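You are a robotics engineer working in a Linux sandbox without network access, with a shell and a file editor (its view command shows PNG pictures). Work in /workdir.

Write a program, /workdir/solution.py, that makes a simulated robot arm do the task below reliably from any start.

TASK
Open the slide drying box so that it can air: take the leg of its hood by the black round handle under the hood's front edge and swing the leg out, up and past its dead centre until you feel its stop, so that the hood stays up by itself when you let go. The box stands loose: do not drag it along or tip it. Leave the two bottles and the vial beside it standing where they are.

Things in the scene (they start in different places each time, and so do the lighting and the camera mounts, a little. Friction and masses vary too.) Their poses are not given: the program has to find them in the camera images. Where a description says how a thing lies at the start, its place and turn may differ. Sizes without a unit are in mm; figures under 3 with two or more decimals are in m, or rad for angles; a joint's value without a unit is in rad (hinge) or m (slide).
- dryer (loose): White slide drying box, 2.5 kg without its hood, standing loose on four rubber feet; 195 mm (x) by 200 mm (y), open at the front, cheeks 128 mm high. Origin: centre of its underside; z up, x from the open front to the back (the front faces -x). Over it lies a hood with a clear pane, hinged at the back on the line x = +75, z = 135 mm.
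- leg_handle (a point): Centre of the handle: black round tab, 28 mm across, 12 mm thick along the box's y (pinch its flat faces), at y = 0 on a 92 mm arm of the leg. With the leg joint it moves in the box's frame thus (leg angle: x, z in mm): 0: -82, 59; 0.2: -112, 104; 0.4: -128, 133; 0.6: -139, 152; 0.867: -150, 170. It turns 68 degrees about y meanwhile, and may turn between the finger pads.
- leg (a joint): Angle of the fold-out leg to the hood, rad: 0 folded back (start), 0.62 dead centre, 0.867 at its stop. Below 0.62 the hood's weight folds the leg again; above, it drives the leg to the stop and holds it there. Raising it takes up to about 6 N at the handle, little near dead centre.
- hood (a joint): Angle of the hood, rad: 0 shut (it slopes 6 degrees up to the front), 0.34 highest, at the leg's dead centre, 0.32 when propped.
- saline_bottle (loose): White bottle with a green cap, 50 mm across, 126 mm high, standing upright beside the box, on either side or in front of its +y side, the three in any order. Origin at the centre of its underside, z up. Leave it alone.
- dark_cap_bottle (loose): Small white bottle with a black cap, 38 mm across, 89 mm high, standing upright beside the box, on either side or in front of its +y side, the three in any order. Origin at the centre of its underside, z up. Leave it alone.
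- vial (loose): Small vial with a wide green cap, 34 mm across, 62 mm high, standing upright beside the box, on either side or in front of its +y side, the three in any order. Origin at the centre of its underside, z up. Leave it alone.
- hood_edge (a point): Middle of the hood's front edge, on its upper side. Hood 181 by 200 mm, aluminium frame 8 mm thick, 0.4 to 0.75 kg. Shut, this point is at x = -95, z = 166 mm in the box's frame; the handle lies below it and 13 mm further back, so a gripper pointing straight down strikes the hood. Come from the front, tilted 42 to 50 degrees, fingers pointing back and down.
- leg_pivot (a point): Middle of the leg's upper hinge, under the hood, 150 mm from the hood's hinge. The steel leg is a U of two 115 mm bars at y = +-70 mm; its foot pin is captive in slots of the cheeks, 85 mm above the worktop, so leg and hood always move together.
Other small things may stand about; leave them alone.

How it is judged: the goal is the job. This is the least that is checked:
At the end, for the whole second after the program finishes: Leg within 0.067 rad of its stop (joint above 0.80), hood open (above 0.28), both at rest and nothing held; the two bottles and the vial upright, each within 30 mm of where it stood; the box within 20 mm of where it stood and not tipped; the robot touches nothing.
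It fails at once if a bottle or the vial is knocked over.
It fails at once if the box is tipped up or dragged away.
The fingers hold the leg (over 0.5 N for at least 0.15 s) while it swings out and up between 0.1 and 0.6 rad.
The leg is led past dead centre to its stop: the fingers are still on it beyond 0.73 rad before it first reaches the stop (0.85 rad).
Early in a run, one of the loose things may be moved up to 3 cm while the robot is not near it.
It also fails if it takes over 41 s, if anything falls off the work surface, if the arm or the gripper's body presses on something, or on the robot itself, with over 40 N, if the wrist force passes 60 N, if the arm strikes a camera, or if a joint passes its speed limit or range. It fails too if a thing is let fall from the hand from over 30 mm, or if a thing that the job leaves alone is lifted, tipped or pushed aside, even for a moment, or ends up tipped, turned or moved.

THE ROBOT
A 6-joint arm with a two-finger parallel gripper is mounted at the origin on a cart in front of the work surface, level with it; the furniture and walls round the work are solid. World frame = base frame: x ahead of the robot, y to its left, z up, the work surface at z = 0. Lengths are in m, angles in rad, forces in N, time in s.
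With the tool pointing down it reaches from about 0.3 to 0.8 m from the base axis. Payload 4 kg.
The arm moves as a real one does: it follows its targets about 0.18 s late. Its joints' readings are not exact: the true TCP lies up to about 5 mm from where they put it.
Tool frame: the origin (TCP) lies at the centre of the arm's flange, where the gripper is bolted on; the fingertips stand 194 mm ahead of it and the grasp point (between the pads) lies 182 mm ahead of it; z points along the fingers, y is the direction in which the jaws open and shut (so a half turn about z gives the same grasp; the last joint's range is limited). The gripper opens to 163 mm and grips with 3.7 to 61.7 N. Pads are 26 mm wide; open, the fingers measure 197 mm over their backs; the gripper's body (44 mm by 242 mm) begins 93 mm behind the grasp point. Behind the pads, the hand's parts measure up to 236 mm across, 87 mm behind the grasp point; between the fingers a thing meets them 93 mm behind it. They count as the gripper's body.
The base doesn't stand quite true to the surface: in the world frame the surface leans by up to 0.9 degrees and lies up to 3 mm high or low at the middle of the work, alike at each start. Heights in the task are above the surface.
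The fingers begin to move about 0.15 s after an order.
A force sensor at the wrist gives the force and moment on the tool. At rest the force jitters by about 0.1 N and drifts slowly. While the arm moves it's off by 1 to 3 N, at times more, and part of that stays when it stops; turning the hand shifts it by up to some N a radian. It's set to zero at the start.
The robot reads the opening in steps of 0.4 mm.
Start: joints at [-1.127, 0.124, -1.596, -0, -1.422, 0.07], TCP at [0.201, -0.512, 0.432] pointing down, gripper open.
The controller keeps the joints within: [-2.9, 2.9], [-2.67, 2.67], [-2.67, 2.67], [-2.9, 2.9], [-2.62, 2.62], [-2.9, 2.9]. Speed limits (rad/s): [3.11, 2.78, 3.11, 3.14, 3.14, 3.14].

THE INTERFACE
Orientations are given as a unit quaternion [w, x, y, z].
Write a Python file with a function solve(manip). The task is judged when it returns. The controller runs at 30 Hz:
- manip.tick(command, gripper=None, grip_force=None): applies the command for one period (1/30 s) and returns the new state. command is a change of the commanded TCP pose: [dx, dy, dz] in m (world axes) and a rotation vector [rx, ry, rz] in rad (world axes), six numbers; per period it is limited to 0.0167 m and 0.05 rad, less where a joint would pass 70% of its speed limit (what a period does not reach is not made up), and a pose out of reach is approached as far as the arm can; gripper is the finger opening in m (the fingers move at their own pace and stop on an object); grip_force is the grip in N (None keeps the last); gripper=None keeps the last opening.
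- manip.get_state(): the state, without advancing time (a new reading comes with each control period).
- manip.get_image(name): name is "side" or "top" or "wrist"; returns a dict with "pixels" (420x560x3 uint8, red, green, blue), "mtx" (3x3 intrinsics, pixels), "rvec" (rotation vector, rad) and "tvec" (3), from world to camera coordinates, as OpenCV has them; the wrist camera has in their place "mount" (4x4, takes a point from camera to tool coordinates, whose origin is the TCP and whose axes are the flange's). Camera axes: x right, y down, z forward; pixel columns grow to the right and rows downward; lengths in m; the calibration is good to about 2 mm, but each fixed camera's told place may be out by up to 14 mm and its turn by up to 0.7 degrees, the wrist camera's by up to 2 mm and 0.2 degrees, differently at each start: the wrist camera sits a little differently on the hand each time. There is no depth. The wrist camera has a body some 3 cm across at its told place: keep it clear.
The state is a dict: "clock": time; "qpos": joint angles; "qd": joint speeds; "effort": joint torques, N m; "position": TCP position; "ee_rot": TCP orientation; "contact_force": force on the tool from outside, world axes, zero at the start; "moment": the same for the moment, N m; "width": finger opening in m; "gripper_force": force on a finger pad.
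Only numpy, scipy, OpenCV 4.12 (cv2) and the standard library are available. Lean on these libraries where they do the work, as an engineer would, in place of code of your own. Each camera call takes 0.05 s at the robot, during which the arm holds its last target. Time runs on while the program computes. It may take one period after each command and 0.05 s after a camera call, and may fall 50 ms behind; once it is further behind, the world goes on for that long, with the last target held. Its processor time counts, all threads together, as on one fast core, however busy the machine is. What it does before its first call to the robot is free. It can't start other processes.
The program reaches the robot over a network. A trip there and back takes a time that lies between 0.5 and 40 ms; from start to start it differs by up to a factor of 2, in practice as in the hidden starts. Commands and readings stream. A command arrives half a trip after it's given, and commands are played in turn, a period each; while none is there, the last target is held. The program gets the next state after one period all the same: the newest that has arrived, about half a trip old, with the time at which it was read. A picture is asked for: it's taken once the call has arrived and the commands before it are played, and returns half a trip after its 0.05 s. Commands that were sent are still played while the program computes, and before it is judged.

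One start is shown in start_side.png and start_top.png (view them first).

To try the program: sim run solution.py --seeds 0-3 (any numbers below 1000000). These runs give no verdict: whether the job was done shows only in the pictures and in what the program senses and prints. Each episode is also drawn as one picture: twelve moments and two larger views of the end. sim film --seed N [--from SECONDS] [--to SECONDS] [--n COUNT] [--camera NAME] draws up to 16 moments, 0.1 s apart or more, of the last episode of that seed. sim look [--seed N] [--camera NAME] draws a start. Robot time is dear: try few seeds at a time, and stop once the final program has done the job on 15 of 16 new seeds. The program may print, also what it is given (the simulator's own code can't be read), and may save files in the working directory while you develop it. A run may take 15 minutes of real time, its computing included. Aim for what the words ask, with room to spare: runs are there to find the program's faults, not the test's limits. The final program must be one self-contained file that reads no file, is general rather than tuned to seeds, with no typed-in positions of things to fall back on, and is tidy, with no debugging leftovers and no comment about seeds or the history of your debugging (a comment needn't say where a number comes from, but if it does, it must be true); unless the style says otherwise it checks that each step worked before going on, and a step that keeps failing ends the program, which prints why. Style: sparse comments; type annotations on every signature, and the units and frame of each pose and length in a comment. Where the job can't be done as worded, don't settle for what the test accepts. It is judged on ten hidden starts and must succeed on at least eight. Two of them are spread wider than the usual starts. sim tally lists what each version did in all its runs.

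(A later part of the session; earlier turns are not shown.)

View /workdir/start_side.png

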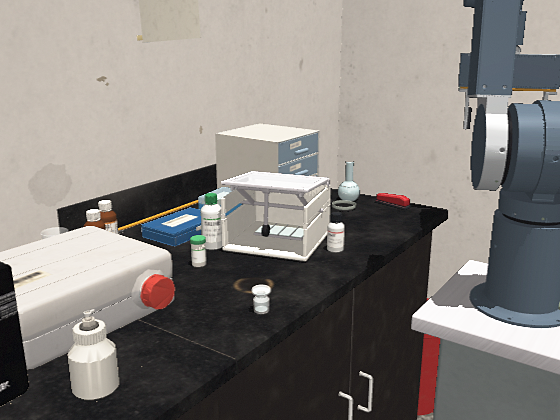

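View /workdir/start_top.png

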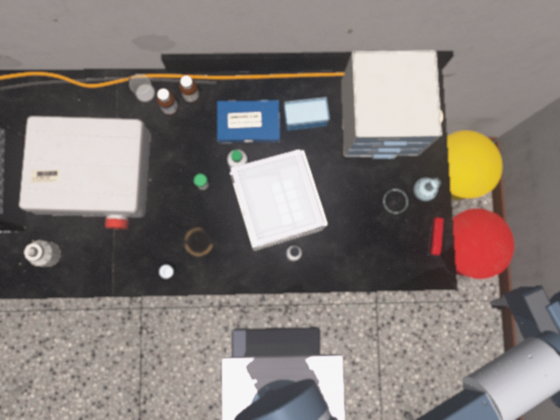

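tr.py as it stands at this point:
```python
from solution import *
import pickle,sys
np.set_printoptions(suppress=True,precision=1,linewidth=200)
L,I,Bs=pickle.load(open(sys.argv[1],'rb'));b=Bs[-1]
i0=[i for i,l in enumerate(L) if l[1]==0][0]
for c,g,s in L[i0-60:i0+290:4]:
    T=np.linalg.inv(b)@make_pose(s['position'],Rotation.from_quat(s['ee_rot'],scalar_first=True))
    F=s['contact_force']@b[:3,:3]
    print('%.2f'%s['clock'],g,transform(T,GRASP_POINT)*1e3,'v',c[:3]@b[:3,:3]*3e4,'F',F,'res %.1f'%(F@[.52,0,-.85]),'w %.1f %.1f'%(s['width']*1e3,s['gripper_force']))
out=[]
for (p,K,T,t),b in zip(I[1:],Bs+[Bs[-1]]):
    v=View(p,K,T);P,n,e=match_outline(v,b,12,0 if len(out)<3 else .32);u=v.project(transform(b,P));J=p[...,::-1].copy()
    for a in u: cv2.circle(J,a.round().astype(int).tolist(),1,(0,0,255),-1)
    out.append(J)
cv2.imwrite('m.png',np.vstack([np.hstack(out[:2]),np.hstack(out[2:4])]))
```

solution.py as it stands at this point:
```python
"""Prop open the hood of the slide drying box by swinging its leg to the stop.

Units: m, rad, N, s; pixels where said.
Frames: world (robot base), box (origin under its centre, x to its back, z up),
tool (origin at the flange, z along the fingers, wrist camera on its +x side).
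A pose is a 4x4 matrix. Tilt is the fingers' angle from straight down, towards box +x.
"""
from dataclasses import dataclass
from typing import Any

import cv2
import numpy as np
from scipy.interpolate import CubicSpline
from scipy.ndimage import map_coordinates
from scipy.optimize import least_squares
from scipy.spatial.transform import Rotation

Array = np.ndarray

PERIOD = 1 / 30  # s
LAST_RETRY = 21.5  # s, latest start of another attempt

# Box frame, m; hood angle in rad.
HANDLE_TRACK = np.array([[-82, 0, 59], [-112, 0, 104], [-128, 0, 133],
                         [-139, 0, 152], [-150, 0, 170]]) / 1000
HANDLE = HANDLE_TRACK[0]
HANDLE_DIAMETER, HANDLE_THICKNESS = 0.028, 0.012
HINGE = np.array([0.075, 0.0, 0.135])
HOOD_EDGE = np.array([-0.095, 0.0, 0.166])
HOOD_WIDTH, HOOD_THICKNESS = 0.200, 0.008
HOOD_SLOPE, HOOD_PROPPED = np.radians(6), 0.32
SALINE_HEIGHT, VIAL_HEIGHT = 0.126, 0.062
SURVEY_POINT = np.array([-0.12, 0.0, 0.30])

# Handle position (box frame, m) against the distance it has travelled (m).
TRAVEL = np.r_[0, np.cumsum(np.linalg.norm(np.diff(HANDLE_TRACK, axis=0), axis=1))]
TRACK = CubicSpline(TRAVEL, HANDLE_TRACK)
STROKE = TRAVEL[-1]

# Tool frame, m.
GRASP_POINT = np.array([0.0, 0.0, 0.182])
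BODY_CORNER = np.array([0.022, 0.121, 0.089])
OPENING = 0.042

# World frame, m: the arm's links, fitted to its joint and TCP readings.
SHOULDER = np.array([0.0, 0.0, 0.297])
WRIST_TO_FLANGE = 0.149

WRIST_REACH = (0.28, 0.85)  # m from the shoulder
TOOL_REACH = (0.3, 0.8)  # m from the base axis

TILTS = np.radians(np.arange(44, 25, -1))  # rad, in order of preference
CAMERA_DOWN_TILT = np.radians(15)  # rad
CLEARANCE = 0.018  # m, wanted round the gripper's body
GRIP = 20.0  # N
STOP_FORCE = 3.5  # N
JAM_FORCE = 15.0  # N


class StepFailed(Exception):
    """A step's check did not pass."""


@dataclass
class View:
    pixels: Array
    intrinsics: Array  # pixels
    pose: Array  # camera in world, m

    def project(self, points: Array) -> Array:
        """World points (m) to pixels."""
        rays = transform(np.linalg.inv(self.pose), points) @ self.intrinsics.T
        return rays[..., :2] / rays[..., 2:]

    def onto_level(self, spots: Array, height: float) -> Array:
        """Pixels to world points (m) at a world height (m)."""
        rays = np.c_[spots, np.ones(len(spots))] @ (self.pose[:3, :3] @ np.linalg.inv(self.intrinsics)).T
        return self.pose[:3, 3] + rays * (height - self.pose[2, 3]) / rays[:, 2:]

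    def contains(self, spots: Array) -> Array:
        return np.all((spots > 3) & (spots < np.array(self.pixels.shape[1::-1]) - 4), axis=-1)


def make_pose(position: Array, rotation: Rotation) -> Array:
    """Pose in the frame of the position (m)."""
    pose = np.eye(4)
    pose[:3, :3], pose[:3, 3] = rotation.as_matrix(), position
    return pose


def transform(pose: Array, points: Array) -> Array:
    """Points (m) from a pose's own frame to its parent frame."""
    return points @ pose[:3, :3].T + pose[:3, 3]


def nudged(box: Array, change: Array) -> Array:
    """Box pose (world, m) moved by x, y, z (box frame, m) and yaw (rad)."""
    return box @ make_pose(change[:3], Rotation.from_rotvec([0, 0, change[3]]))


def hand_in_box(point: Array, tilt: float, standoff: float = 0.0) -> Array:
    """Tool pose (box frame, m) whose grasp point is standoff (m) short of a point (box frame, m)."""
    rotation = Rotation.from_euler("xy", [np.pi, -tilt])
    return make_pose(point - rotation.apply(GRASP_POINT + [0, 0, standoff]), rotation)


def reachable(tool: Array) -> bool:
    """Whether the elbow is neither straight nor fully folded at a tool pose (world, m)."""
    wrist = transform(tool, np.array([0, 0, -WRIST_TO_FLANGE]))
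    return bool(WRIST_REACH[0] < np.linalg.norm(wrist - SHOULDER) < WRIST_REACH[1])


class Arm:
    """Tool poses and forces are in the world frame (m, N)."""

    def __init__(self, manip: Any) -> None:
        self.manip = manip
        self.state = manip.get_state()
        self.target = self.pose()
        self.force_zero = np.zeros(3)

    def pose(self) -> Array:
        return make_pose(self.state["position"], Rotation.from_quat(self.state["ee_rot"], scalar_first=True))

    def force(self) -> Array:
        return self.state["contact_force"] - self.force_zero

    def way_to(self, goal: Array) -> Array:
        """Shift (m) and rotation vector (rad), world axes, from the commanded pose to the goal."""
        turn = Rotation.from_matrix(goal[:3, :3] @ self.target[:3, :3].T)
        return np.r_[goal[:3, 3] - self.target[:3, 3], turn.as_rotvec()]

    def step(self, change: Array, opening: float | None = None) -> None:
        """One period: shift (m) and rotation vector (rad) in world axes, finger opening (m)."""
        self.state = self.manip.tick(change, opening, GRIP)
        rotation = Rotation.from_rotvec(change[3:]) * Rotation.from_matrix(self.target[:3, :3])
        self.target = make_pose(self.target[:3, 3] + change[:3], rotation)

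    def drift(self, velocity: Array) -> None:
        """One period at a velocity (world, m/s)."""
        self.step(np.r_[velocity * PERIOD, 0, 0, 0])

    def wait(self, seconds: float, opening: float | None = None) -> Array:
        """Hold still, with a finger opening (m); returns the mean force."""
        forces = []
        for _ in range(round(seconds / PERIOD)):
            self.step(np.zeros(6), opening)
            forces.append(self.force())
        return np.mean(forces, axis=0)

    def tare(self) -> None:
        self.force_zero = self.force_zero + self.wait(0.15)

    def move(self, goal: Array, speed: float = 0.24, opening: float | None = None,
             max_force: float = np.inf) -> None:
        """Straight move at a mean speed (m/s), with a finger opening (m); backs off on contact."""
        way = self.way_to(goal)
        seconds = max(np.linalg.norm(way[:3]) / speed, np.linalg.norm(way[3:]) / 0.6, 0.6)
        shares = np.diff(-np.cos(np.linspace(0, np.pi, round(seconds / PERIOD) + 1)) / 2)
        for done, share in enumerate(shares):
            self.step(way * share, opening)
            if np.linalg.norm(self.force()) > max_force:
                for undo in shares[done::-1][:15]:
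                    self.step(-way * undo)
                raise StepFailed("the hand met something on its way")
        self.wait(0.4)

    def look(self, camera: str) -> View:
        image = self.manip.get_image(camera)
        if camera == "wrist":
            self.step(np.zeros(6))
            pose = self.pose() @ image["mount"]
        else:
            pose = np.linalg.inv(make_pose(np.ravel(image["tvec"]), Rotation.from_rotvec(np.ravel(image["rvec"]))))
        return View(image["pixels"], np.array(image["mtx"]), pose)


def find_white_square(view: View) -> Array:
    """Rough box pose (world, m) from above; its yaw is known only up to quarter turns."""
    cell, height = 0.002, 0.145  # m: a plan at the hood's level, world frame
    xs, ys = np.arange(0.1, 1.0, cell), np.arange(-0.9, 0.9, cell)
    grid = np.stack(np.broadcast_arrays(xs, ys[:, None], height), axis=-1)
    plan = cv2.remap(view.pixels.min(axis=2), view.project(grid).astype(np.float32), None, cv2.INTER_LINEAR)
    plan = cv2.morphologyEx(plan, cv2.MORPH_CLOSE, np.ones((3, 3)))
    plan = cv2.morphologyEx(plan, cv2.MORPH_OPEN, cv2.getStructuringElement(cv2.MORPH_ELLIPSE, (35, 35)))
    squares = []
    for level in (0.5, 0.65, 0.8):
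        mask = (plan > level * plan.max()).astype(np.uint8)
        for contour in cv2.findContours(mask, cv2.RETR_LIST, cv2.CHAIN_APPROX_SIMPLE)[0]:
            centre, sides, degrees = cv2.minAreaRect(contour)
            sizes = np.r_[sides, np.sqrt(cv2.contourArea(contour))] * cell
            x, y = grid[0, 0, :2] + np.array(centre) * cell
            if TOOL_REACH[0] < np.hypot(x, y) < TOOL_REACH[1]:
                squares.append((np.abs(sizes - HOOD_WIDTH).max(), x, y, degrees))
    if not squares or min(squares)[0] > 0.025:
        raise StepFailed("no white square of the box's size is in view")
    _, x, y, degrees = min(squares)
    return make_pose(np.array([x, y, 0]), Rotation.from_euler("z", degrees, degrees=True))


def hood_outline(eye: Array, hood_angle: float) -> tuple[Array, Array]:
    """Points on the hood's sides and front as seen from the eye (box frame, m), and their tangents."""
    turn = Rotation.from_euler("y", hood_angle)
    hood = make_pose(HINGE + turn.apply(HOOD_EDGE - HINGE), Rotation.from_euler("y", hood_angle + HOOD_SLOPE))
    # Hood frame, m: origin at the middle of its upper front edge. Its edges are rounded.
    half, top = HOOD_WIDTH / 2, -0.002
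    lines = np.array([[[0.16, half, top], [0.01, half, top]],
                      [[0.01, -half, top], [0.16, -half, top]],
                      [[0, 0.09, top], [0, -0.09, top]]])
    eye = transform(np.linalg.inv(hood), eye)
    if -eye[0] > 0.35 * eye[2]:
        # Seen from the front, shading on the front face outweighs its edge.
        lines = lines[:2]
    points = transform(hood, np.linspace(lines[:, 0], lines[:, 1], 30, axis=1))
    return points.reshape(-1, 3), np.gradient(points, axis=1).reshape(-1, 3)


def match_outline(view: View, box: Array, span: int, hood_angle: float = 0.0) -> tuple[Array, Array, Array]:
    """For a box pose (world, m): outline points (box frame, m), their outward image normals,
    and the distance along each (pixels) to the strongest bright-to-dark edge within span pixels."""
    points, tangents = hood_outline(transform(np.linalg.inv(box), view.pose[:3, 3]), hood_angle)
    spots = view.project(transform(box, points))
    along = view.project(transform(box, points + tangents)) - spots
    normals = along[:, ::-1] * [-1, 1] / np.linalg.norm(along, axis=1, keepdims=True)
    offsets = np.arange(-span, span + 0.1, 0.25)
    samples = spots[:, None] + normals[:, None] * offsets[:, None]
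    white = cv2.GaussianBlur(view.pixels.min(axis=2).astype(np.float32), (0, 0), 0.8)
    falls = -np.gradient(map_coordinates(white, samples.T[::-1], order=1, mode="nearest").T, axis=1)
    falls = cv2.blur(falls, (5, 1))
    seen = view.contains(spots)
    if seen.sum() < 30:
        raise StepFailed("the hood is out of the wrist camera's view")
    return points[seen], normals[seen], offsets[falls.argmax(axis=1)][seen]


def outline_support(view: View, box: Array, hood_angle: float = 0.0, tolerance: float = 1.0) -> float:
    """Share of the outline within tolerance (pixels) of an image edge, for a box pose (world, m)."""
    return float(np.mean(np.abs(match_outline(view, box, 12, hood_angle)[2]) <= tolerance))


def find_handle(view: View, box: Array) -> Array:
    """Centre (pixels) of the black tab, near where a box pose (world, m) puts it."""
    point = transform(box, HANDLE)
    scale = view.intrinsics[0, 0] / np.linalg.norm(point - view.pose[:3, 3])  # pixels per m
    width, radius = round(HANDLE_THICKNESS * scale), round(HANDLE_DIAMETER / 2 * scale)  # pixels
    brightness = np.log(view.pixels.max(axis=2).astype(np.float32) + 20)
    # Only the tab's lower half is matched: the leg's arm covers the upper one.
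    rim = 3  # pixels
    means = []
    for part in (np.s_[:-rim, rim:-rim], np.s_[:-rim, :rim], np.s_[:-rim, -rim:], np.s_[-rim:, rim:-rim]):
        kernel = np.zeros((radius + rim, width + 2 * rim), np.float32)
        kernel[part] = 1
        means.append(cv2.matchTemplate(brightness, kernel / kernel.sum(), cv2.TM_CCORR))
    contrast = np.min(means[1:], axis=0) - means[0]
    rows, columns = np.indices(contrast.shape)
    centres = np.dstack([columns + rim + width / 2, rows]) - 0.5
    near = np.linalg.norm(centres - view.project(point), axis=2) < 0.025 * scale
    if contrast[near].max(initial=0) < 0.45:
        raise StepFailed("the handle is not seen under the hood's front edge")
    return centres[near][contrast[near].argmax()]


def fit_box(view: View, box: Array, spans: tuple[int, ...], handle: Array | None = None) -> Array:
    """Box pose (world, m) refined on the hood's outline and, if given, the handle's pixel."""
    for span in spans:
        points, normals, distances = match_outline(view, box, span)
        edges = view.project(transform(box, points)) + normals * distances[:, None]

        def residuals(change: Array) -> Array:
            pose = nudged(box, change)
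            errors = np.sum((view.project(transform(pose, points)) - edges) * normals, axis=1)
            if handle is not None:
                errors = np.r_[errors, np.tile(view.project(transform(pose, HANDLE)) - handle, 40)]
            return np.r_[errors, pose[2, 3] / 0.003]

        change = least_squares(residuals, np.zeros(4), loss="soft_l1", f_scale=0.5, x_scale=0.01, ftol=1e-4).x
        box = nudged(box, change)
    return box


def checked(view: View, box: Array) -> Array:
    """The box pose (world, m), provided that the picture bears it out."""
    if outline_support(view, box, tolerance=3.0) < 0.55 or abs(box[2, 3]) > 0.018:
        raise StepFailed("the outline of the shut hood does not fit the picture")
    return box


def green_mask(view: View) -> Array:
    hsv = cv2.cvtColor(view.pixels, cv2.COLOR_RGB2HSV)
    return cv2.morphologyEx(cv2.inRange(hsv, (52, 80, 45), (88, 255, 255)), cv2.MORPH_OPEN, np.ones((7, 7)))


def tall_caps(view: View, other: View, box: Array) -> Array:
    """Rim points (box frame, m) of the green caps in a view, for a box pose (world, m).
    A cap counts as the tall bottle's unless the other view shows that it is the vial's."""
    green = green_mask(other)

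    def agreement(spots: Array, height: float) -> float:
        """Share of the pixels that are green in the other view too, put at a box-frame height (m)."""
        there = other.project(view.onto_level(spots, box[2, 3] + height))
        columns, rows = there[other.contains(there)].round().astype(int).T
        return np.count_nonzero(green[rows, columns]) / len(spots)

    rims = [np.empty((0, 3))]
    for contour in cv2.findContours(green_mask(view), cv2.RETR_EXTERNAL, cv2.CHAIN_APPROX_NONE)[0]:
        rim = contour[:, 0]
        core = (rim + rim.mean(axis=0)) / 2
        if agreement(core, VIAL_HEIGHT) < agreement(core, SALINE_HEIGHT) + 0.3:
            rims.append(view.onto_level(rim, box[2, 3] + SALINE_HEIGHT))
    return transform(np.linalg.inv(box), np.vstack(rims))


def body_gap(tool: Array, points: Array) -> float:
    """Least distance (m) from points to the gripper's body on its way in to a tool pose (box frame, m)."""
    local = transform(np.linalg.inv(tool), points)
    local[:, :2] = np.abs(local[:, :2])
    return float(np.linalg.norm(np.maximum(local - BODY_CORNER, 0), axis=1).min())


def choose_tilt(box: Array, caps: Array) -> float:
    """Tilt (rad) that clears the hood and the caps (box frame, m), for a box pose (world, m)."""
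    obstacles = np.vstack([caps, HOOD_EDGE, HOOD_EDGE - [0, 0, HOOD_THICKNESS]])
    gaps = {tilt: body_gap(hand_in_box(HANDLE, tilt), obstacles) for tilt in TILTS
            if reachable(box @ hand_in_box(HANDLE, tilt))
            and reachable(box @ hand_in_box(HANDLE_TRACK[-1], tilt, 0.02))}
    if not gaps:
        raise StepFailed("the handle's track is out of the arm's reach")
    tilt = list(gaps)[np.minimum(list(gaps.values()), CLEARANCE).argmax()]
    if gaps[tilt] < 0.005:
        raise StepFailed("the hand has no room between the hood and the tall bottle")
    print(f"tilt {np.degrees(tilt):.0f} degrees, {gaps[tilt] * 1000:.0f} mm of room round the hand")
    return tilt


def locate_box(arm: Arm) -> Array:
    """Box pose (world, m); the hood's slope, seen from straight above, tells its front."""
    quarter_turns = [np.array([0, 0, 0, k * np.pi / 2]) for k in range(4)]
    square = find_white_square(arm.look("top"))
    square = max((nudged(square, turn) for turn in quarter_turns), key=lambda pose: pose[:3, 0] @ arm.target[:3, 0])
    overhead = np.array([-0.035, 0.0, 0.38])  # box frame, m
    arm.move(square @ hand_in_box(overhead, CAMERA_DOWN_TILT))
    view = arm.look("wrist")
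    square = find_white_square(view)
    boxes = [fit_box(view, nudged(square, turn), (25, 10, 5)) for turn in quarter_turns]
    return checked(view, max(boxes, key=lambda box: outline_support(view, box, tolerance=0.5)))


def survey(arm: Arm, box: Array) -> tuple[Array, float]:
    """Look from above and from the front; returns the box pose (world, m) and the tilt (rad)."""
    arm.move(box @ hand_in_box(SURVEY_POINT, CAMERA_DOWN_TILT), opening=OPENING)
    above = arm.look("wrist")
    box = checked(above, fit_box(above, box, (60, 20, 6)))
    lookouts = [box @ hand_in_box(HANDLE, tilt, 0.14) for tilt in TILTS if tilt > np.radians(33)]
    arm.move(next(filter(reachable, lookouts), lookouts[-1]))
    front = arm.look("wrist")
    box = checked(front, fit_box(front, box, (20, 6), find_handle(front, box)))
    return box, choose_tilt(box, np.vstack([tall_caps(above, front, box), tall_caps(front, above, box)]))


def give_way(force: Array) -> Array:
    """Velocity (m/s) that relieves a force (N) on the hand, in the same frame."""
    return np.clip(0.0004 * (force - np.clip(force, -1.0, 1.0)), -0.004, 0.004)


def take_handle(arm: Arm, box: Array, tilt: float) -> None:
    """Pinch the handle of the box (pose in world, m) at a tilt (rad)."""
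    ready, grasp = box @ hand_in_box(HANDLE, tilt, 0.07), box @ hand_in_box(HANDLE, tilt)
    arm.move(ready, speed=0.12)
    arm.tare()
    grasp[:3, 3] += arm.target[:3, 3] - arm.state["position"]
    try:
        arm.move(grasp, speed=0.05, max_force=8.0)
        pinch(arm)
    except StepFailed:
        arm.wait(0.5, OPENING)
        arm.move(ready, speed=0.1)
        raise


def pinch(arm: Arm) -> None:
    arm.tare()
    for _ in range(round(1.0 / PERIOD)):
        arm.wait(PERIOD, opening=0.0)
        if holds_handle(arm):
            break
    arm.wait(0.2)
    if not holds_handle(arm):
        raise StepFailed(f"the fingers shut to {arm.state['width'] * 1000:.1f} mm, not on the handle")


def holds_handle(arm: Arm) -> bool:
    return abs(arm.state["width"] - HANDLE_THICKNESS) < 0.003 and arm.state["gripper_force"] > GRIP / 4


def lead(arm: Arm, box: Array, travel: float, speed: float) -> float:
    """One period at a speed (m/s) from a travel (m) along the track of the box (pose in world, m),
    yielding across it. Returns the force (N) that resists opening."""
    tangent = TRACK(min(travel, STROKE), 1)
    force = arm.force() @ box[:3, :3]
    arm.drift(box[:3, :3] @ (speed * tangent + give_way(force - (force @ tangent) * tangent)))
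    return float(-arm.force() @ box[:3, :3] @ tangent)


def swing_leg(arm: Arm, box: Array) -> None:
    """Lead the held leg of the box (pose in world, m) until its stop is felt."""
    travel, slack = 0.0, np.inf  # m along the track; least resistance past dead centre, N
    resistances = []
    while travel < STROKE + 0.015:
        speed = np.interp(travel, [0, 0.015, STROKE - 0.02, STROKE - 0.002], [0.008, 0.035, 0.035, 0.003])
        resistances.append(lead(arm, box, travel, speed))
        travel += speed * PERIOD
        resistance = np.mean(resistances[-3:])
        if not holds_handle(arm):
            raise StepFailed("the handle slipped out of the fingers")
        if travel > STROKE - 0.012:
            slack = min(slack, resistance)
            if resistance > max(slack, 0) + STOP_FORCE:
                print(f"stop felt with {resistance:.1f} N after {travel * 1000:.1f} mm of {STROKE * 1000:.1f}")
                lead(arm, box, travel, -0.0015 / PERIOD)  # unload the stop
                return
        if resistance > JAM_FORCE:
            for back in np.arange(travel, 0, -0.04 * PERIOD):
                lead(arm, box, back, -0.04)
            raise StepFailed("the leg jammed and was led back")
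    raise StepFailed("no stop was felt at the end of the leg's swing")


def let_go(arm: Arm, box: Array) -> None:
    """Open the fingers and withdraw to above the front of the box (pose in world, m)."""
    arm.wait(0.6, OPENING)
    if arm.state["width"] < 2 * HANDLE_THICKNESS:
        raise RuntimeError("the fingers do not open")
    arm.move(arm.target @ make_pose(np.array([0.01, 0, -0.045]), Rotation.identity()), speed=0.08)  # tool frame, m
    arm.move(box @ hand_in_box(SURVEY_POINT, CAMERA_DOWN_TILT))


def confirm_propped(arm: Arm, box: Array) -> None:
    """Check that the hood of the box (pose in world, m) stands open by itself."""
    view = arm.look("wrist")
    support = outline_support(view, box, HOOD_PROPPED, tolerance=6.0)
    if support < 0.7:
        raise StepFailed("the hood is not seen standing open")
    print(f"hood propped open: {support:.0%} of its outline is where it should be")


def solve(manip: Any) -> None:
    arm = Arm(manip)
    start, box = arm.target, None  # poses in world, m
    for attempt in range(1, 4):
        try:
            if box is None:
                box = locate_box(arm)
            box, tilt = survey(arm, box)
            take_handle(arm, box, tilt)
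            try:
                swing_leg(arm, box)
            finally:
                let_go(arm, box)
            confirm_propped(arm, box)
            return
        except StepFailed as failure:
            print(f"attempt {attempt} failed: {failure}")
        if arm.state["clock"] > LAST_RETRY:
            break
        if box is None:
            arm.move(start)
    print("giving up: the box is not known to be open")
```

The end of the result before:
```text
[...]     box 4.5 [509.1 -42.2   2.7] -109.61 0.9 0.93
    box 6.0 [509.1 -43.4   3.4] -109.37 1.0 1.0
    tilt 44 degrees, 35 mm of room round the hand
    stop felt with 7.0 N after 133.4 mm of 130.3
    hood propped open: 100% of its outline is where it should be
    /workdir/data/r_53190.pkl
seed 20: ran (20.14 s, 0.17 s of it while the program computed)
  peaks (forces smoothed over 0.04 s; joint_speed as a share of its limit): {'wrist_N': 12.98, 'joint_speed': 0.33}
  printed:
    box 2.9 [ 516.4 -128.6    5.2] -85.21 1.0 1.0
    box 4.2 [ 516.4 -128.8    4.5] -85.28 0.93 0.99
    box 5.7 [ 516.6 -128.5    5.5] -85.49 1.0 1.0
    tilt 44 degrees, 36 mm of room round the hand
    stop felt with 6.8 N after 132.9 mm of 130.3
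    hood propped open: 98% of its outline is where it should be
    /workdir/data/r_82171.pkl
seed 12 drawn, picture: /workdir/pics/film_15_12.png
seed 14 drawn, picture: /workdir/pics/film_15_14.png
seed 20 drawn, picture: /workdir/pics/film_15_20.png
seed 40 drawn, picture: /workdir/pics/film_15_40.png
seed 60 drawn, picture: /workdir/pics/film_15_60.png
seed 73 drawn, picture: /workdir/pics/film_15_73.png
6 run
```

```bash
cd /workdir; cat > off5.py <<'E'
from solution import *
import pickle
np.set_printoptions(suppress=True,precision=2,linewidth=200)
O=[]
for n in (14868,41381,17107,50130,53190,82171):
    L,I,B=pickle.load(open(f'data/r_{n}.pkl','rb'));b=B[-1]
    Q=np.array([l[2]['qpos'] for l in L]);F=np.array([l[2]['contact_force'] for l in L])@b[:3,:3];t=np.array([l[2]['clock'] for l in L])
    i0=[i for i,l in enumerate(L) if l[1]==0][0];N=np.linalg.norm(F,axis=1);k=N[:i0+120].argmax();k2=N[i0+120:].argmax()+i0+120
    print(n,'margin',np.array([2.9,2.67,2.67,2.9,2.62,2.9])-np.abs(Q).max(0),'pre %.1f'%N[:i0].max(),F[k],F[k2],'shut as propped %.2f'%outline_support(View(*I[2][:3]),b,.32,6))
    a,c=View(*I[2][:3]),View(*I[4][:3])
    src=np.float32([[0,0],[559,0],[559,419],[0,419]]);H=cv2.getPerspectiveTransform(src,a.project(c.onto_level(src,.1)).astype(np.float32))
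    w=cv2.warpPerspective(c.pixels[...,1],H,(560,420));O.append(np.dstack([w,w,a.pixels[...,1]]))
cv2.imwrite('m.png',np.vstack([np.hstack(O[:3]),np.hstack(O[3:])]))
E
python3 off5.py
```

View /workdir/m.png

View /workdir/pics/film_15_73.png

```text
14868 margin [1.77 2.29 0.58 2.03 1.04 0.6 ] pre 2.6 [ 0.73 15.97 -2.38] [ 5.91  2.57 -6.78] shut as propped 0.45
41381 margin [1.77 2.31 0.29 2.06 1.13 0.86] pre 2.9 [-1.56 11.18 -5.59] [ 7.75  4.28 -8.57] shut as propped 0.45
17107 margin [1.77 2.3  0.29 2.11 1.1  0.78] pre 2.1 [ 7.64 10.18 -0.9 ] [  8.38   0.12 -11.06] shut as propped 0.40
50130 margin [1.77 1.78 0.77 2.38 0.68 0.41] pre 2.4 [-3.3   3.87 -8.83] [ 4.22  1.55 -8.69] shut as propped 0.45
53190 margin [1.77 1.92 0.83 2.38 0.75 0.38] pre 3.0 [ -4.49  -1.1  -10.06] [ 6.9   2.32 -7.25] shut as propped 0.43
82171 margin [1.77 2.29 0.7  2.12 1.01 0.56] pre 2.7 [ 3.18 19.78 -4.53] [ 6.12  2.   -7.11] shut as propped 0.42
```

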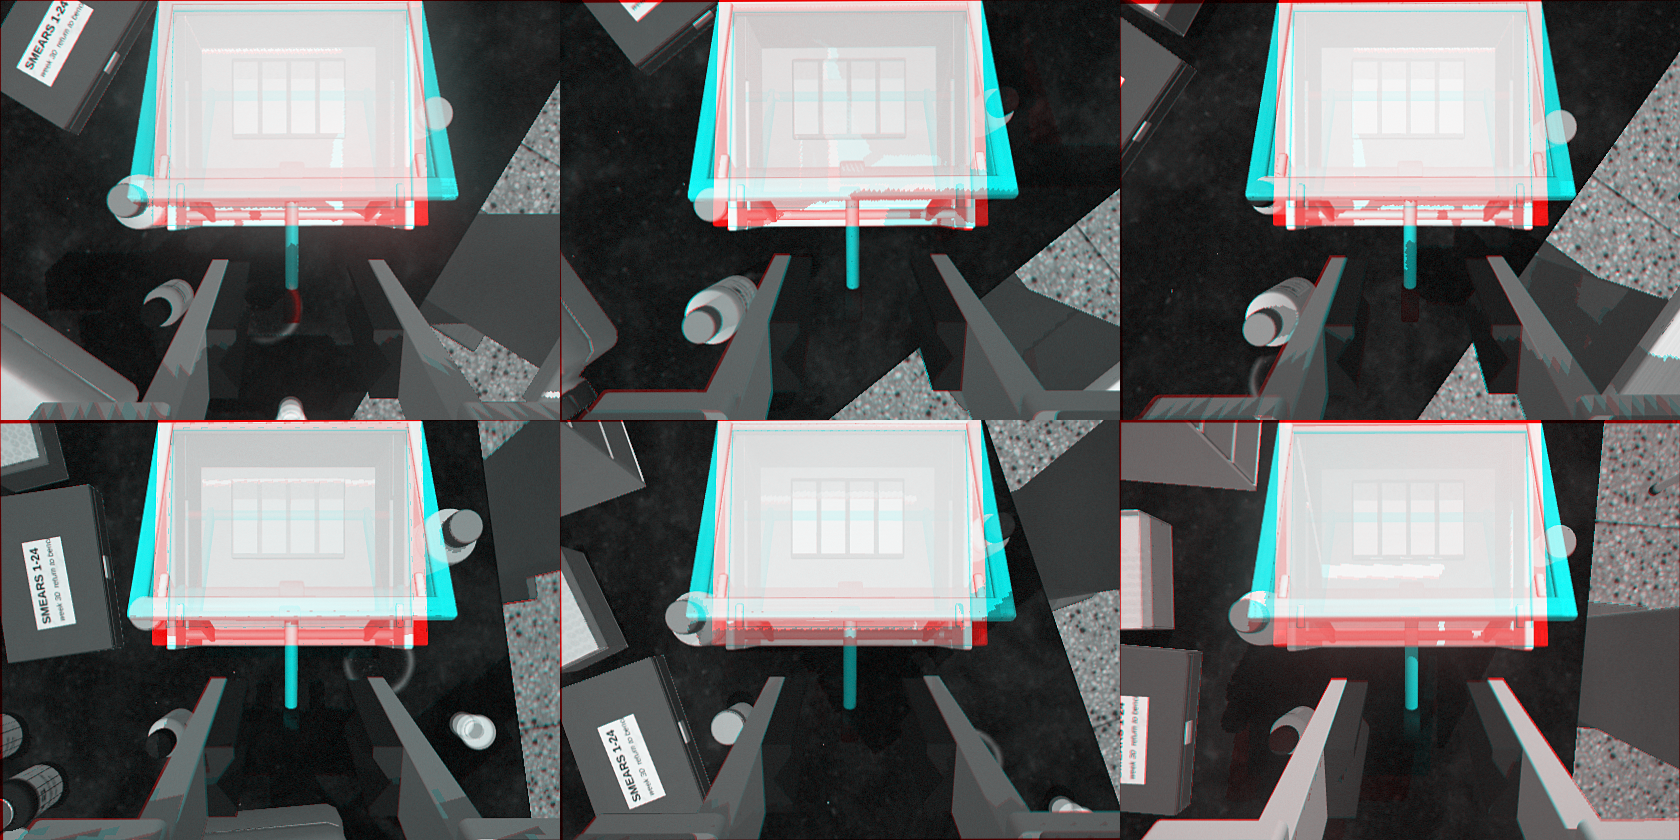

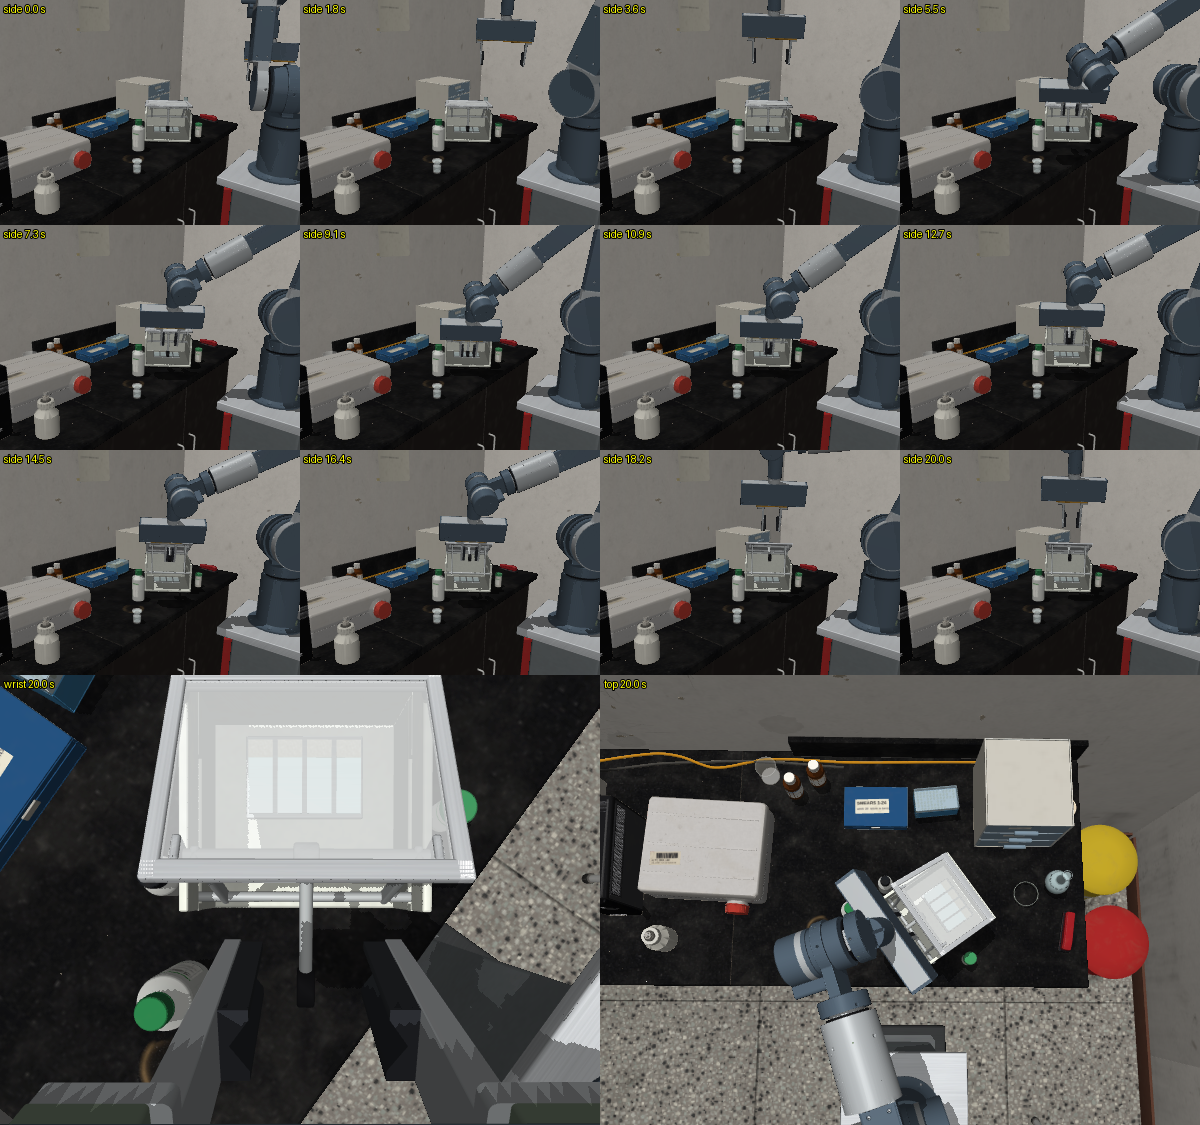

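```bash
cd /workdir; python3 - <<'E'
s=open('solution.py').read()
s=s.replace('''    arm.tare()
    for _ in range(round(1.0 / PERIOD)):
        arm.wait(PERIOD, opening=0.0)
        if holds_handle(arm):
            break
    arm.wait(0.2)
''','''    """Shut the fingers slowly, yielding to whichever touches first."""
    arm.tare()
    arm.wait(0.2, HANDLE_THICKNESS + 0.009)
    for play in np.linspace(0.009, -0.002, round(1.1 / PERIOD)):  # m
        arm.drift(give_way(arm.force()), HANDLE_THICKNESS + play)
    for _ in range(round(0.5 / PERIOD)):
        arm.drift(give_way(arm.force()), 0.0)
''')
s=s.replace('''    def drift(self, velocity: Array) -> None:
        """One period at a velocity (world, m/s)."""
        self.step(np.r_[velocity * PERIOD, 0, 0, 0])''','''    def drift(self, velocity: Array, opening: float | None = None) -> None:
        """One period at a velocity (world, m/s), with a finger opening (m)."""
        self.step(np.r_[velocity * PERIOD, 0, 0, 0], opening)''')
s=s.replace("CAMERA_DOWN_TILT), opening=OPENING)","CAMERA_DOWN_TILT))").replace("lookouts[-1]))","lookouts[-1]), opening=OPENING)")
s=s.replace("LAST_RETRY = 21.5","LAST_RETRY = 22.0")
open('solution.py','w').write(s)
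E
cat solution.py wrap.txt > dev.py; sim run dev.py --seeds 20,26 | grep -v 'box [0-9]'; python3 tr.py data/r_82171.pkl | sed -n '5,32p'
```

```text
seed 20: ran (21.29 s, 0.22 s of it while the program computed)
  peaks (forces smoothed over 0.04 s; joint_speed as a share of its limit): {'wrist_N': 11.16, 'joint_speed': 0.33}
  printed:
    tilt 44 degrees, 36 mm of room round the hand
    stop felt with 6.6 N after 132.5 mm of 130.3
    hood propped open: 98% of its outline is where it should be
    /workdir/data/r_82171.pkl
seed 26: ran (21.82 s, 0.17 s of it while the program computed)
  peaks (forces smoothed over 0.04 s; joint_speed as a share of its limit): {'wrist_N': 10.92, 'joint_speed': 0.36}
  printed:
    tilt 27 degrees, 11 mm of room round the hand
    stop felt with 7.0 N after 133.2 mm of 130.3
    hood propped open: 98% of its outline is where it should be
    /workdir/data/r_52455.pkl
seed 20 drawn, picture: /workdir/pics/film_17_20.png
seed 26 drawn, picture: /workdir/pics/film_17_26.png
2 run
8.72 None [-81.5   0.1  59.2] v [0. 0. 0.] F [-0.3  0.2 -0.2] res 0.0 w 42.1 0.0
8.85 None [-81.5   0.1  59.2] v [0. 0. 0.] F [-0.1 -0.  -0.1] res 0.1 w 42.1 0.0
8.98 0.020999999999999998 [-81.4  -0.   59.1] v [0. 0. 0.] F [ 0.1  0.1 -0.2] res 0.2 w 42.1 0.0
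9.12 0.02065625 [-81.3  -0.1  58.9] v [0. 0. 0.] F [ 0.   0.4 -0.1] res 0.1 w 31.3 0.0
9.25 0.01928125 [-81.3  -0.1  59. ] v [0. 0. 0.] F [-0.1  0.2 -0.3] res 0.2 w 21.6 0.0
9.38 0.01790625 [-81.3  -0.1  58.9] v [0. 0. 0.] F [-0.2  0.1 -0.3] res 0.1 w 20.1 0.0
9.52 0.01653125 [-81.3  -0.1  59. ] v [0. 0. 0.] F [-0.3  0.1 -0.2] res 0.0 w 18.5 0.0
9.65 0.01515625 [-81.3  -0.1  59. ] v [0. 0. 0.] F [-0.   0.1 -0.3] res 0.2 w 17.4 0.0
9.78 0.01378125 [-81.3  -0.1  58.9] v [0. 0. 0.] F [-0.1 -0.  -0.4] res 0.3 w 15.8 0.0
9.92 0.01240625 [-81.3  -0.   59. ] v [0. 0. 0.] F [ 0.4  1.7 -0.3] res 0.5 w 14.7 0.8
10.05 0.01103125 [-81.4   0.5  59. ] v [ 0.5  1.3 -0. ] F [ 2.3  5.3 -1.1] res 2.1 w 13.1 2.4
10.18 0.0 [-81.4   1.1  59.1] v [0.6 2.6 0. ] F [ 2.6  8.  -1. ] res 2.2 w 12.0 17.1
10.32 0.0 [-81.3   1.1  58.9] v [0.2 2.7 0. ] F [0.8 7.9 0.8] res -0.3 w 12.0 20.0
10.45 0.0 [-81.3   1.1  58.9] v [-0.4  2.1  1.5] F [-2.4  6.2  5.4] res -5.9 w 12.0 20.0
10.58 0.0 [-81.2   1.1  58.8] v [-1.1  1.7  2.9] F [-3.9  5.3  8.4] res -9.2 w 12.0 20.0
10.72 None [-81.2   1.1  58.8] v [-5.1  1.4  6.8] F [-3.7  3.4  7.8] res -8.6 w 12.0 20.0
10.85 None [-81.2   1.2  58.9] v [-6.8  0.4  8.3] F [-3.8  1.8  5.1] res -6.3 w 12.0 20.0
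10.98 None [-81.3   1.1  59. ] v [-9.4  0.4 10. ] F [-1.5  4.3 -4.4] res 3.0 w 12.0 20.0
11.12 None [-81.8   1.1  59.7] v [-12.2   1.3  12.4] F [-2.5  4.2 -7.4] res 4.9 w 12.0 20.0
11.25 None [-82.4   1.1  60.5] v [-14.5   1.6  16.3] F [-1.1  5.4 -5.8] res 4.4 w 12.0 20.0
11.38 None [-83.6   1.1  62.1] v [-16.8   1.9  21.7] F [ 1.4  6.  -4.5] res 4.6 w 12.0 20.0
11.52 None [-85.3   1.1  64.5] v [-20.2   1.8  27.9] F [ 1.7  5.2 -4. ] res 4.3 w 12.0 20.0
11.65 None [-87.6   1.1  67.7] v [-20.    1.5  28.8] F [ 1.7  4.4 -3.7] res 4.1 w 12.0 20.0
11.78 None [-90.9   1.2  72.4] v [-19.5   0.6  29.1] F [ 2.7  1.4 -3. ] res 4.0 w 12.0 20.0
11.92 None [-94.2   1.2  77.2] v [-18.5  -0.   29.5] F [ 4.3 -2.  -2.4] res 4.2 w 12.0 20.0
12.05 None [-97.    1.2  81.4] v [-17.5  -0.9  30.1] F [ 5.5 -3.  -1.2] res 3.9 w 12.0 20.0
12.18 None [-99.5   1.2  85.3] v [-17.3  -0.6  30.2] F [ 5.2 -2.6 -2.4] res 4.8 w 12.0 20.0
12.32 None [-102.     1.2   89.2] v [-17.   -0.6  30.4] F [ 4.7 -2.3 -2. ] res 4.1 w 12.0 20.0
```

```bash
cd /workdir; sed -n '17,66p;290,440p' solution.py; awk 'length>120' solution.py; sim run solution.py --seeds 1000-1007
```

```text

Array = np.ndarray

PERIOD = 1 / 30  # s
LAST_RETRY = 22.0  # s, latest start of another attempt

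# Box frame, m; hood angle in rad.
HANDLE_TRACK = np.array([[-82, 0, 59], [-112, 0, 104], [-128, 0, 133],
                         [-139, 0, 152], [-150, 0, 170]]) / 1000
HANDLE = HANDLE_TRACK[0]
HANDLE_DIAMETER, HANDLE_THICKNESS = 0.028, 0.012
HINGE = np.array([0.075, 0.0, 0.135])
HOOD_EDGE = np.array([-0.095, 0.0, 0.166])
HOOD_WIDTH, HOOD_THICKNESS = 0.200, 0.008
HOOD_SLOPE, HOOD_PROPPED = np.radians(6), 0.32
SALINE_HEIGHT, VIAL_HEIGHT = 0.126, 0.062
SURVEY_POINT = np.array([-0.12, 0.0, 0.30])

# Handle position (box frame, m) against the distance it has travelled (m).
TRAVEL = np.r_[0, np.cumsum(np.linalg.norm(np.diff(HANDLE_TRACK, axis=0), axis=1))]
TRACK = CubicSpline(TRAVEL, HANDLE_TRACK)
STROKE = TRAVEL[-1]

# Tool frame, m.
GRASP_POINT = np.array([0.0, 0.0, 0.182])
BODY_CORNER = np.array([0.022, 0.121, 0.089])
OPENING = 0.042

# World frame, m: the arm's links, fitted to its joint and TCP readings.
SHOULDER = np.array([0.0, 0.0, 0.297])
WRIST_TO_FLANGE = 0.149

WRIST_REACH = (0.28, 0.85)  # m from the shoulder
TOOL_REACH = (0.3, 0.8)  # m from the base axis

TILTS = np.radians(np.arange(44, 25, -1))  # rad, in order of preference
CAMERA_DOWN_TILT = np.radians(15)  # rad
CLEARANCE = 0.018  # m, wanted round the gripper's body
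GRIP = 20.0  # N
STOP_FORCE = 3.5  # N
JAM_FORCE = 15.0  # N


class StepFailed(Exception):
    """A step's check did not pass."""


@dataclass
class View:
    pixels: Array
    return cv2.morphologyEx(cv2.inRange(hsv, (52, 80, 45), (88, 255, 255)), cv2.MORPH_OPEN, np.ones((7, 7)))


def tall_caps(view: View, other: View, box: Array) -> Array:
    """Rim points (box frame, m) of the green caps in a view, for a box pose (world, m).
    A cap counts as the tall bottle's unless the other view shows that it is the vial's."""
    green = green_mask(other)

    def agreement(spots: Array, height: float) -> float:
        """Share of the pixels that are green in the other view too, put at a box-frame height (m)."""
        there = other.project(view.onto_level(spots, box[2, 3] + height))
        columns, rows = there[other.contains(there)].round().astype(int).T
        return np.count_nonzero(green[rows, columns]) / len(spots)

    rims = [np.empty((0, 3))]
    for contour in cv2.findContours(green_mask(view), cv2.RETR_EXTERNAL, cv2.CHAIN_APPROX_NONE)[0]:
        rim = contour[:, 0]
        core = (rim + rim.mean(axis=0)) / 2
        if agreement(core, VIAL_HEIGHT) < agreement(core, SALINE_HEIGHT) + 0.3:
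            rims.append(view.onto_level(rim, box[2, 3] + SALINE_HEIGHT))
    return transform(np.linalg.inv(box), np.vstack(rims))


def body_gap(tool: Array, points: Array) -> float:
    """Least distance (m) from points to the gripper's body on its way in to a tool pose (box frame, m)."""
    local = transform(np.linalg.inv(tool), points)
    local[:, :2] = np.abs(local[:, :2])
    return float(np.linalg.norm(np.maximum(local - BODY_CORNER, 0), axis=1).min())


def choose_tilt(box: Array, caps: Array) -> float:
    """Tilt (rad) that clears the hood and the caps (box frame, m), for a box pose (world, m)."""
    obstacles = np.vstack([caps, HOOD_EDGE, HOOD_EDGE - [0, 0, HOOD_THICKNESS]])
    gaps = {tilt: body_gap(hand_in_box(HANDLE, tilt), obstacles) for tilt in TILTS
            if reachable(box @ hand_in_box(HANDLE, tilt))
            and reachable(box @ hand_in_box(HANDLE_TRACK[-1], tilt, 0.02))}
    if not gaps:
        raise StepFailed("the handle's track is out of the arm's reach")
    tilt = list(gaps)[np.minimum(list(gaps.values()), CLEARANCE).argmax()]
    if gaps[tilt] < 0.005:
        raise StepFailed("the hand has no room between the hood and the tall bottle")
    print(f"tilt {np.degrees(tilt):.0f} degrees, {gaps[tilt] * 1000:.0f} mm of room round the hand")
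    return tilt


def locate_box(arm: Arm) -> Array:
    """Box pose (world, m); the hood's slope, seen from straight above, tells its front."""
    quarter_turns = [np.array([0, 0, 0, k * np.pi / 2]) for k in range(4)]
    square = find_white_square(arm.look("top"))
    square = max((nudged(square, turn) for turn in quarter_turns), key=lambda pose: pose[:3, 0] @ arm.target[:3, 0])
    overhead = np.array([-0.035, 0.0, 0.38])  # box frame, m
    arm.move(square @ hand_in_box(overhead, CAMERA_DOWN_TILT))
    view = arm.look("wrist")
    square = find_white_square(view)
    boxes = [fit_box(view, nudged(square, turn), (25, 10, 5)) for turn in quarter_turns]
    return checked(view, max(boxes, key=lambda box: outline_support(view, box, tolerance=0.5)))


def survey(arm: Arm, box: Array) -> tuple[Array, float]:
    """Look from above and from the front; returns the box pose (world, m) and the tilt (rad)."""
    arm.move(box @ hand_in_box(SURVEY_POINT, CAMERA_DOWN_TILT))
    above = arm.look("wrist")
    box = checked(above, fit_box(above, box, (60, 20, 6)))
    lookouts = [box @ hand_in_box(HANDLE, tilt, 0.14) for tilt in TILTS if tilt > np.radians(33)]
    arm.move(next(filter(reachable, lookouts), lookouts[-1]), opening=OPENING)
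    front = arm.look("wrist")
    box = checked(front, fit_box(front, box, (20, 6), find_handle(front, box)))
    return box, choose_tilt(box, np.vstack([tall_caps(above, front, box), tall_caps(front, above, box)]))


def give_way(force: Array) -> Array:
    """Velocity (m/s) that relieves a force (N) on the hand, in the same frame."""
    return np.clip(0.0004 * (force - np.clip(force, -1.0, 1.0)), -0.004, 0.004)


def take_handle(arm: Arm, box: Array, tilt: float) -> None:
    """Pinch the handle of the box (pose in world, m) at a tilt (rad)."""
    ready, grasp = box @ hand_in_box(HANDLE, tilt, 0.07), box @ hand_in_box(HANDLE, tilt)
    arm.move(ready, speed=0.12)
    arm.tare()
    grasp[:3, 3] += arm.target[:3, 3] - arm.state["position"]
    try:
        arm.move(grasp, speed=0.05, max_force=8.0)
        pinch(arm)
    except StepFailed:
        arm.wait(0.5, OPENING)
        arm.move(ready, speed=0.1)
        raise


def pinch(arm: Arm) -> None:
    """Shut the fingers slowly, yielding to whichever touches first."""
    arm.tare()
    arm.wait(0.2, HANDLE_THICKNESS + 0.009)
    for play in np.linspace(0.009, -0.002, round(1.1 / PERIOD)):  # m
        arm.drift(give_way(arm.force()), HANDLE_THICKNESS + play)
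    for _ in range(round(0.5 / PERIOD)):
        arm.drift(give_way(arm.force()), 0.0)
    if not holds_handle(arm):
        raise StepFailed(f"the fingers shut to {arm.state['width'] * 1000:.1f} mm, not on the handle")


def holds_handle(arm: Arm) -> bool:
    return abs(arm.state["width"] - HANDLE_THICKNESS) < 0.003 and arm.state["gripper_force"] > GRIP / 4


def lead(arm: Arm, box: Array, travel: float, speed: float) -> float:
    """One period at a speed (m/s) from a travel (m) along the track of the box (pose in world, m),
    yielding across it. Returns the force (N) that resists opening."""
    tangent = TRACK(min(travel, STROKE), 1)
    force = arm.force() @ box[:3, :3]
    arm.drift(box[:3, :3] @ (speed * tangent + give_way(force - (force @ tangent) * tangent)))
    return float(-arm.force() @ box[:3, :3] @ tangent)


def swing_leg(arm: Arm, box: Array) -> None:
    """Lead the held leg of the box (pose in world, m) until its stop is felt."""
    travel, slack = 0.0, np.inf  # m along the track; least resistance past dead centre, N
    resistances = []
    while travel < STROKE + 0.015:
        speed = np.interp(travel, [0, 0.015, STROKE - 0.02, STROKE - 0.002], [0.008, 0.035, 0.035, 0.003])
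        resistances.append(lead(arm, box, travel, speed))
        travel += speed * PERIOD
        resistance = np.mean(resistances[-3:])
        if not holds_handle(arm):
            raise StepFailed("the handle slipped out of the fingers")
        if travel > STROKE - 0.012:
            slack = min(slack, resistance)
            if resistance > max(slack, 0) + STOP_FORCE:
                print(f"stop felt with {resistance:.1f} N after {travel * 1000:.1f} mm of {STROKE * 1000:.1f}")
                lead(arm, box, travel, -0.0015 / PERIOD)  # unload the stop
                return
        if resistance > JAM_FORCE:
            for back in np.arange(travel, 0, -0.04 * PERIOD):
                lead(arm, box, back, -0.04)
            raise StepFailed("the leg jammed and was led back")
    raise StepFailed("no stop was felt at the end of the leg's swing")


def let_go(arm: Arm, box: Array) -> None:
    """Open the fingers and withdraw to above the front of the box (pose in world, m)."""
    arm.wait(0.6, OPENING)
    if arm.state["width"] < 2 * HANDLE_THICKNESS:
        raise RuntimeError("the fingers do not open")
    arm.move(arm.target @ make_pose(np.array([0.01, 0, -0.045]), Rotation.identity()), speed=0.08)  # tool frame, m
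    arm.move(box @ hand_in_box(SURVEY_POINT, CAMERA_DOWN_TILT))


def confirm_propped(arm: Arm, box: Array) -> None:
    """Check that the hood of the box (pose in world, m) stands open by itself."""
    view = arm.look("wrist")
seed 1000: ran (20.79 s, 0.08 s of it while the program computed)
  peaks (forces smoothed over 0.04 s; joint_speed as a share of its limit): {'wrist_N': 11.74, 'joint_speed': 0.42}
  printed:
    tilt 32 degrees, 19 mm of room round the hand
    stop felt with 7.2 N after 131.3 mm of 130.3
    hood propped open: 100% of its outline is where it should be
seed 1001: ran (21.64 s, 0.07 s of it while the program computed)
  peaks (forces smoothed over 0.04 s; joint_speed as a share of its limit): {'wrist_N': 14.52, 'joint_speed': 0.32}
  printed:
    tilt 29 degrees, 15 mm of room round the hand
    stop felt with 6.5 N after 132.8 mm of 130.3
    hood propped open: 100% of its outline is where it should be
seed 1002: ran (21.42 s, 0.15 s of it while the program computed)
  peaks (forces smoothed over 0.04 s; joint_speed as a share of its limit): {'wrist_N': 11.07, 'joint_speed': 0.38}
  printed:
    tilt 44 degrees, 39 mm of room round the hand
    stop felt with 6.4 N after 132.9 mm of 130.3
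    hood propped open: 100% of its outline is where it should be
seed 1003: ran (21.2 s, 0.47 s of it while the program computed)
  peaks (forces smoothed over 0.04 s; joint_speed as a share of its limit): {'wrist_N': 0.66, 'joint_speed': 0.35}
  printed:
    attempt 1 failed: the outline of the shut hood does not fit the picture
    attempt 2 failed: the outline of the shut hood does not fit the picture
    attempt 3 failed: the outline of the shut hood does not fit the picture
    giving up: the box is not known to be open
seed 1004: ran (21.76 s, 0.15 s of it while the program computed)
  peaks (forces smoothed over 0.04 s; joint_speed as a share of its limit): {'wrist_N': 11.49, 'joint_speed': 0.32}
  printed:
    tilt 44 degrees, 40 mm of room round the hand
    stop felt with 7.0 N after 132.7 mm of 130.3
    hood propped open: 98% of its outline is where it should be
seed 1005: ran (21.02 s, 0.15 s of it while the program computed)
  peaks (forces smoothed over 0.04 s; joint_speed as a share of its limit): {'wrist_N': 11.8, 'joint_speed': 0.36}
  printed:
    tilt 28 degrees, 13 mm of room round the hand
    stop felt with 7.5 N after 130.3 mm of 130.3
    hood propped open: 100% of its outline is where it should be
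seed 1006: ran (21.48 s, 0.15 s of it while the program computed)
  peaks (forces smoothed over 0.04 s; joint_speed as a share of its limit): {'wrist_N': 9.61, 'joint_speed': 0.39}
  printed:
    tilt 44 degrees, 36 mm of room round the hand
    stop felt with 7.1 N after 131.9 mm of 130.3
    hood propped open: 98% of its outline is where it should be
seed 1007: ran (21.73 s, 0.15 s of it while the program computed)
  peaks (forces smoothed over 0.04 s; joint_speed as a share of its limit): {'wrist_N': 9.87, 'joint_speed': 0.34}
  printed:
    tilt 44 degrees, 40 mm of room round the hand
    stop felt with 6.6 N after 132.0 mm of 130.3
    hood propped open: 98% of its outline is where it should be
seed 1000 drawn, picture: /workdir/pics/film_25_1000.png
seed 1001 drawn, picture: /workdir/pics/film_25_1001.png
seed 1002 drawn, picture: /workdir/pics/film_25_1002.png
seed 1003 drawn, picture: /workdir/pics/film_25_1003.png
seed 1004 drawn, picture: /workdir/pics/film_25_1004.png
seed 1005 drawn, picture: /workdir/pics/film_25_1005.png
seed 1006 drawn, picture: /workdir/pics/film_25_1006.png
seed 1007 drawn, picture: /workdir/pics/film_25_1007.png
8 run
```

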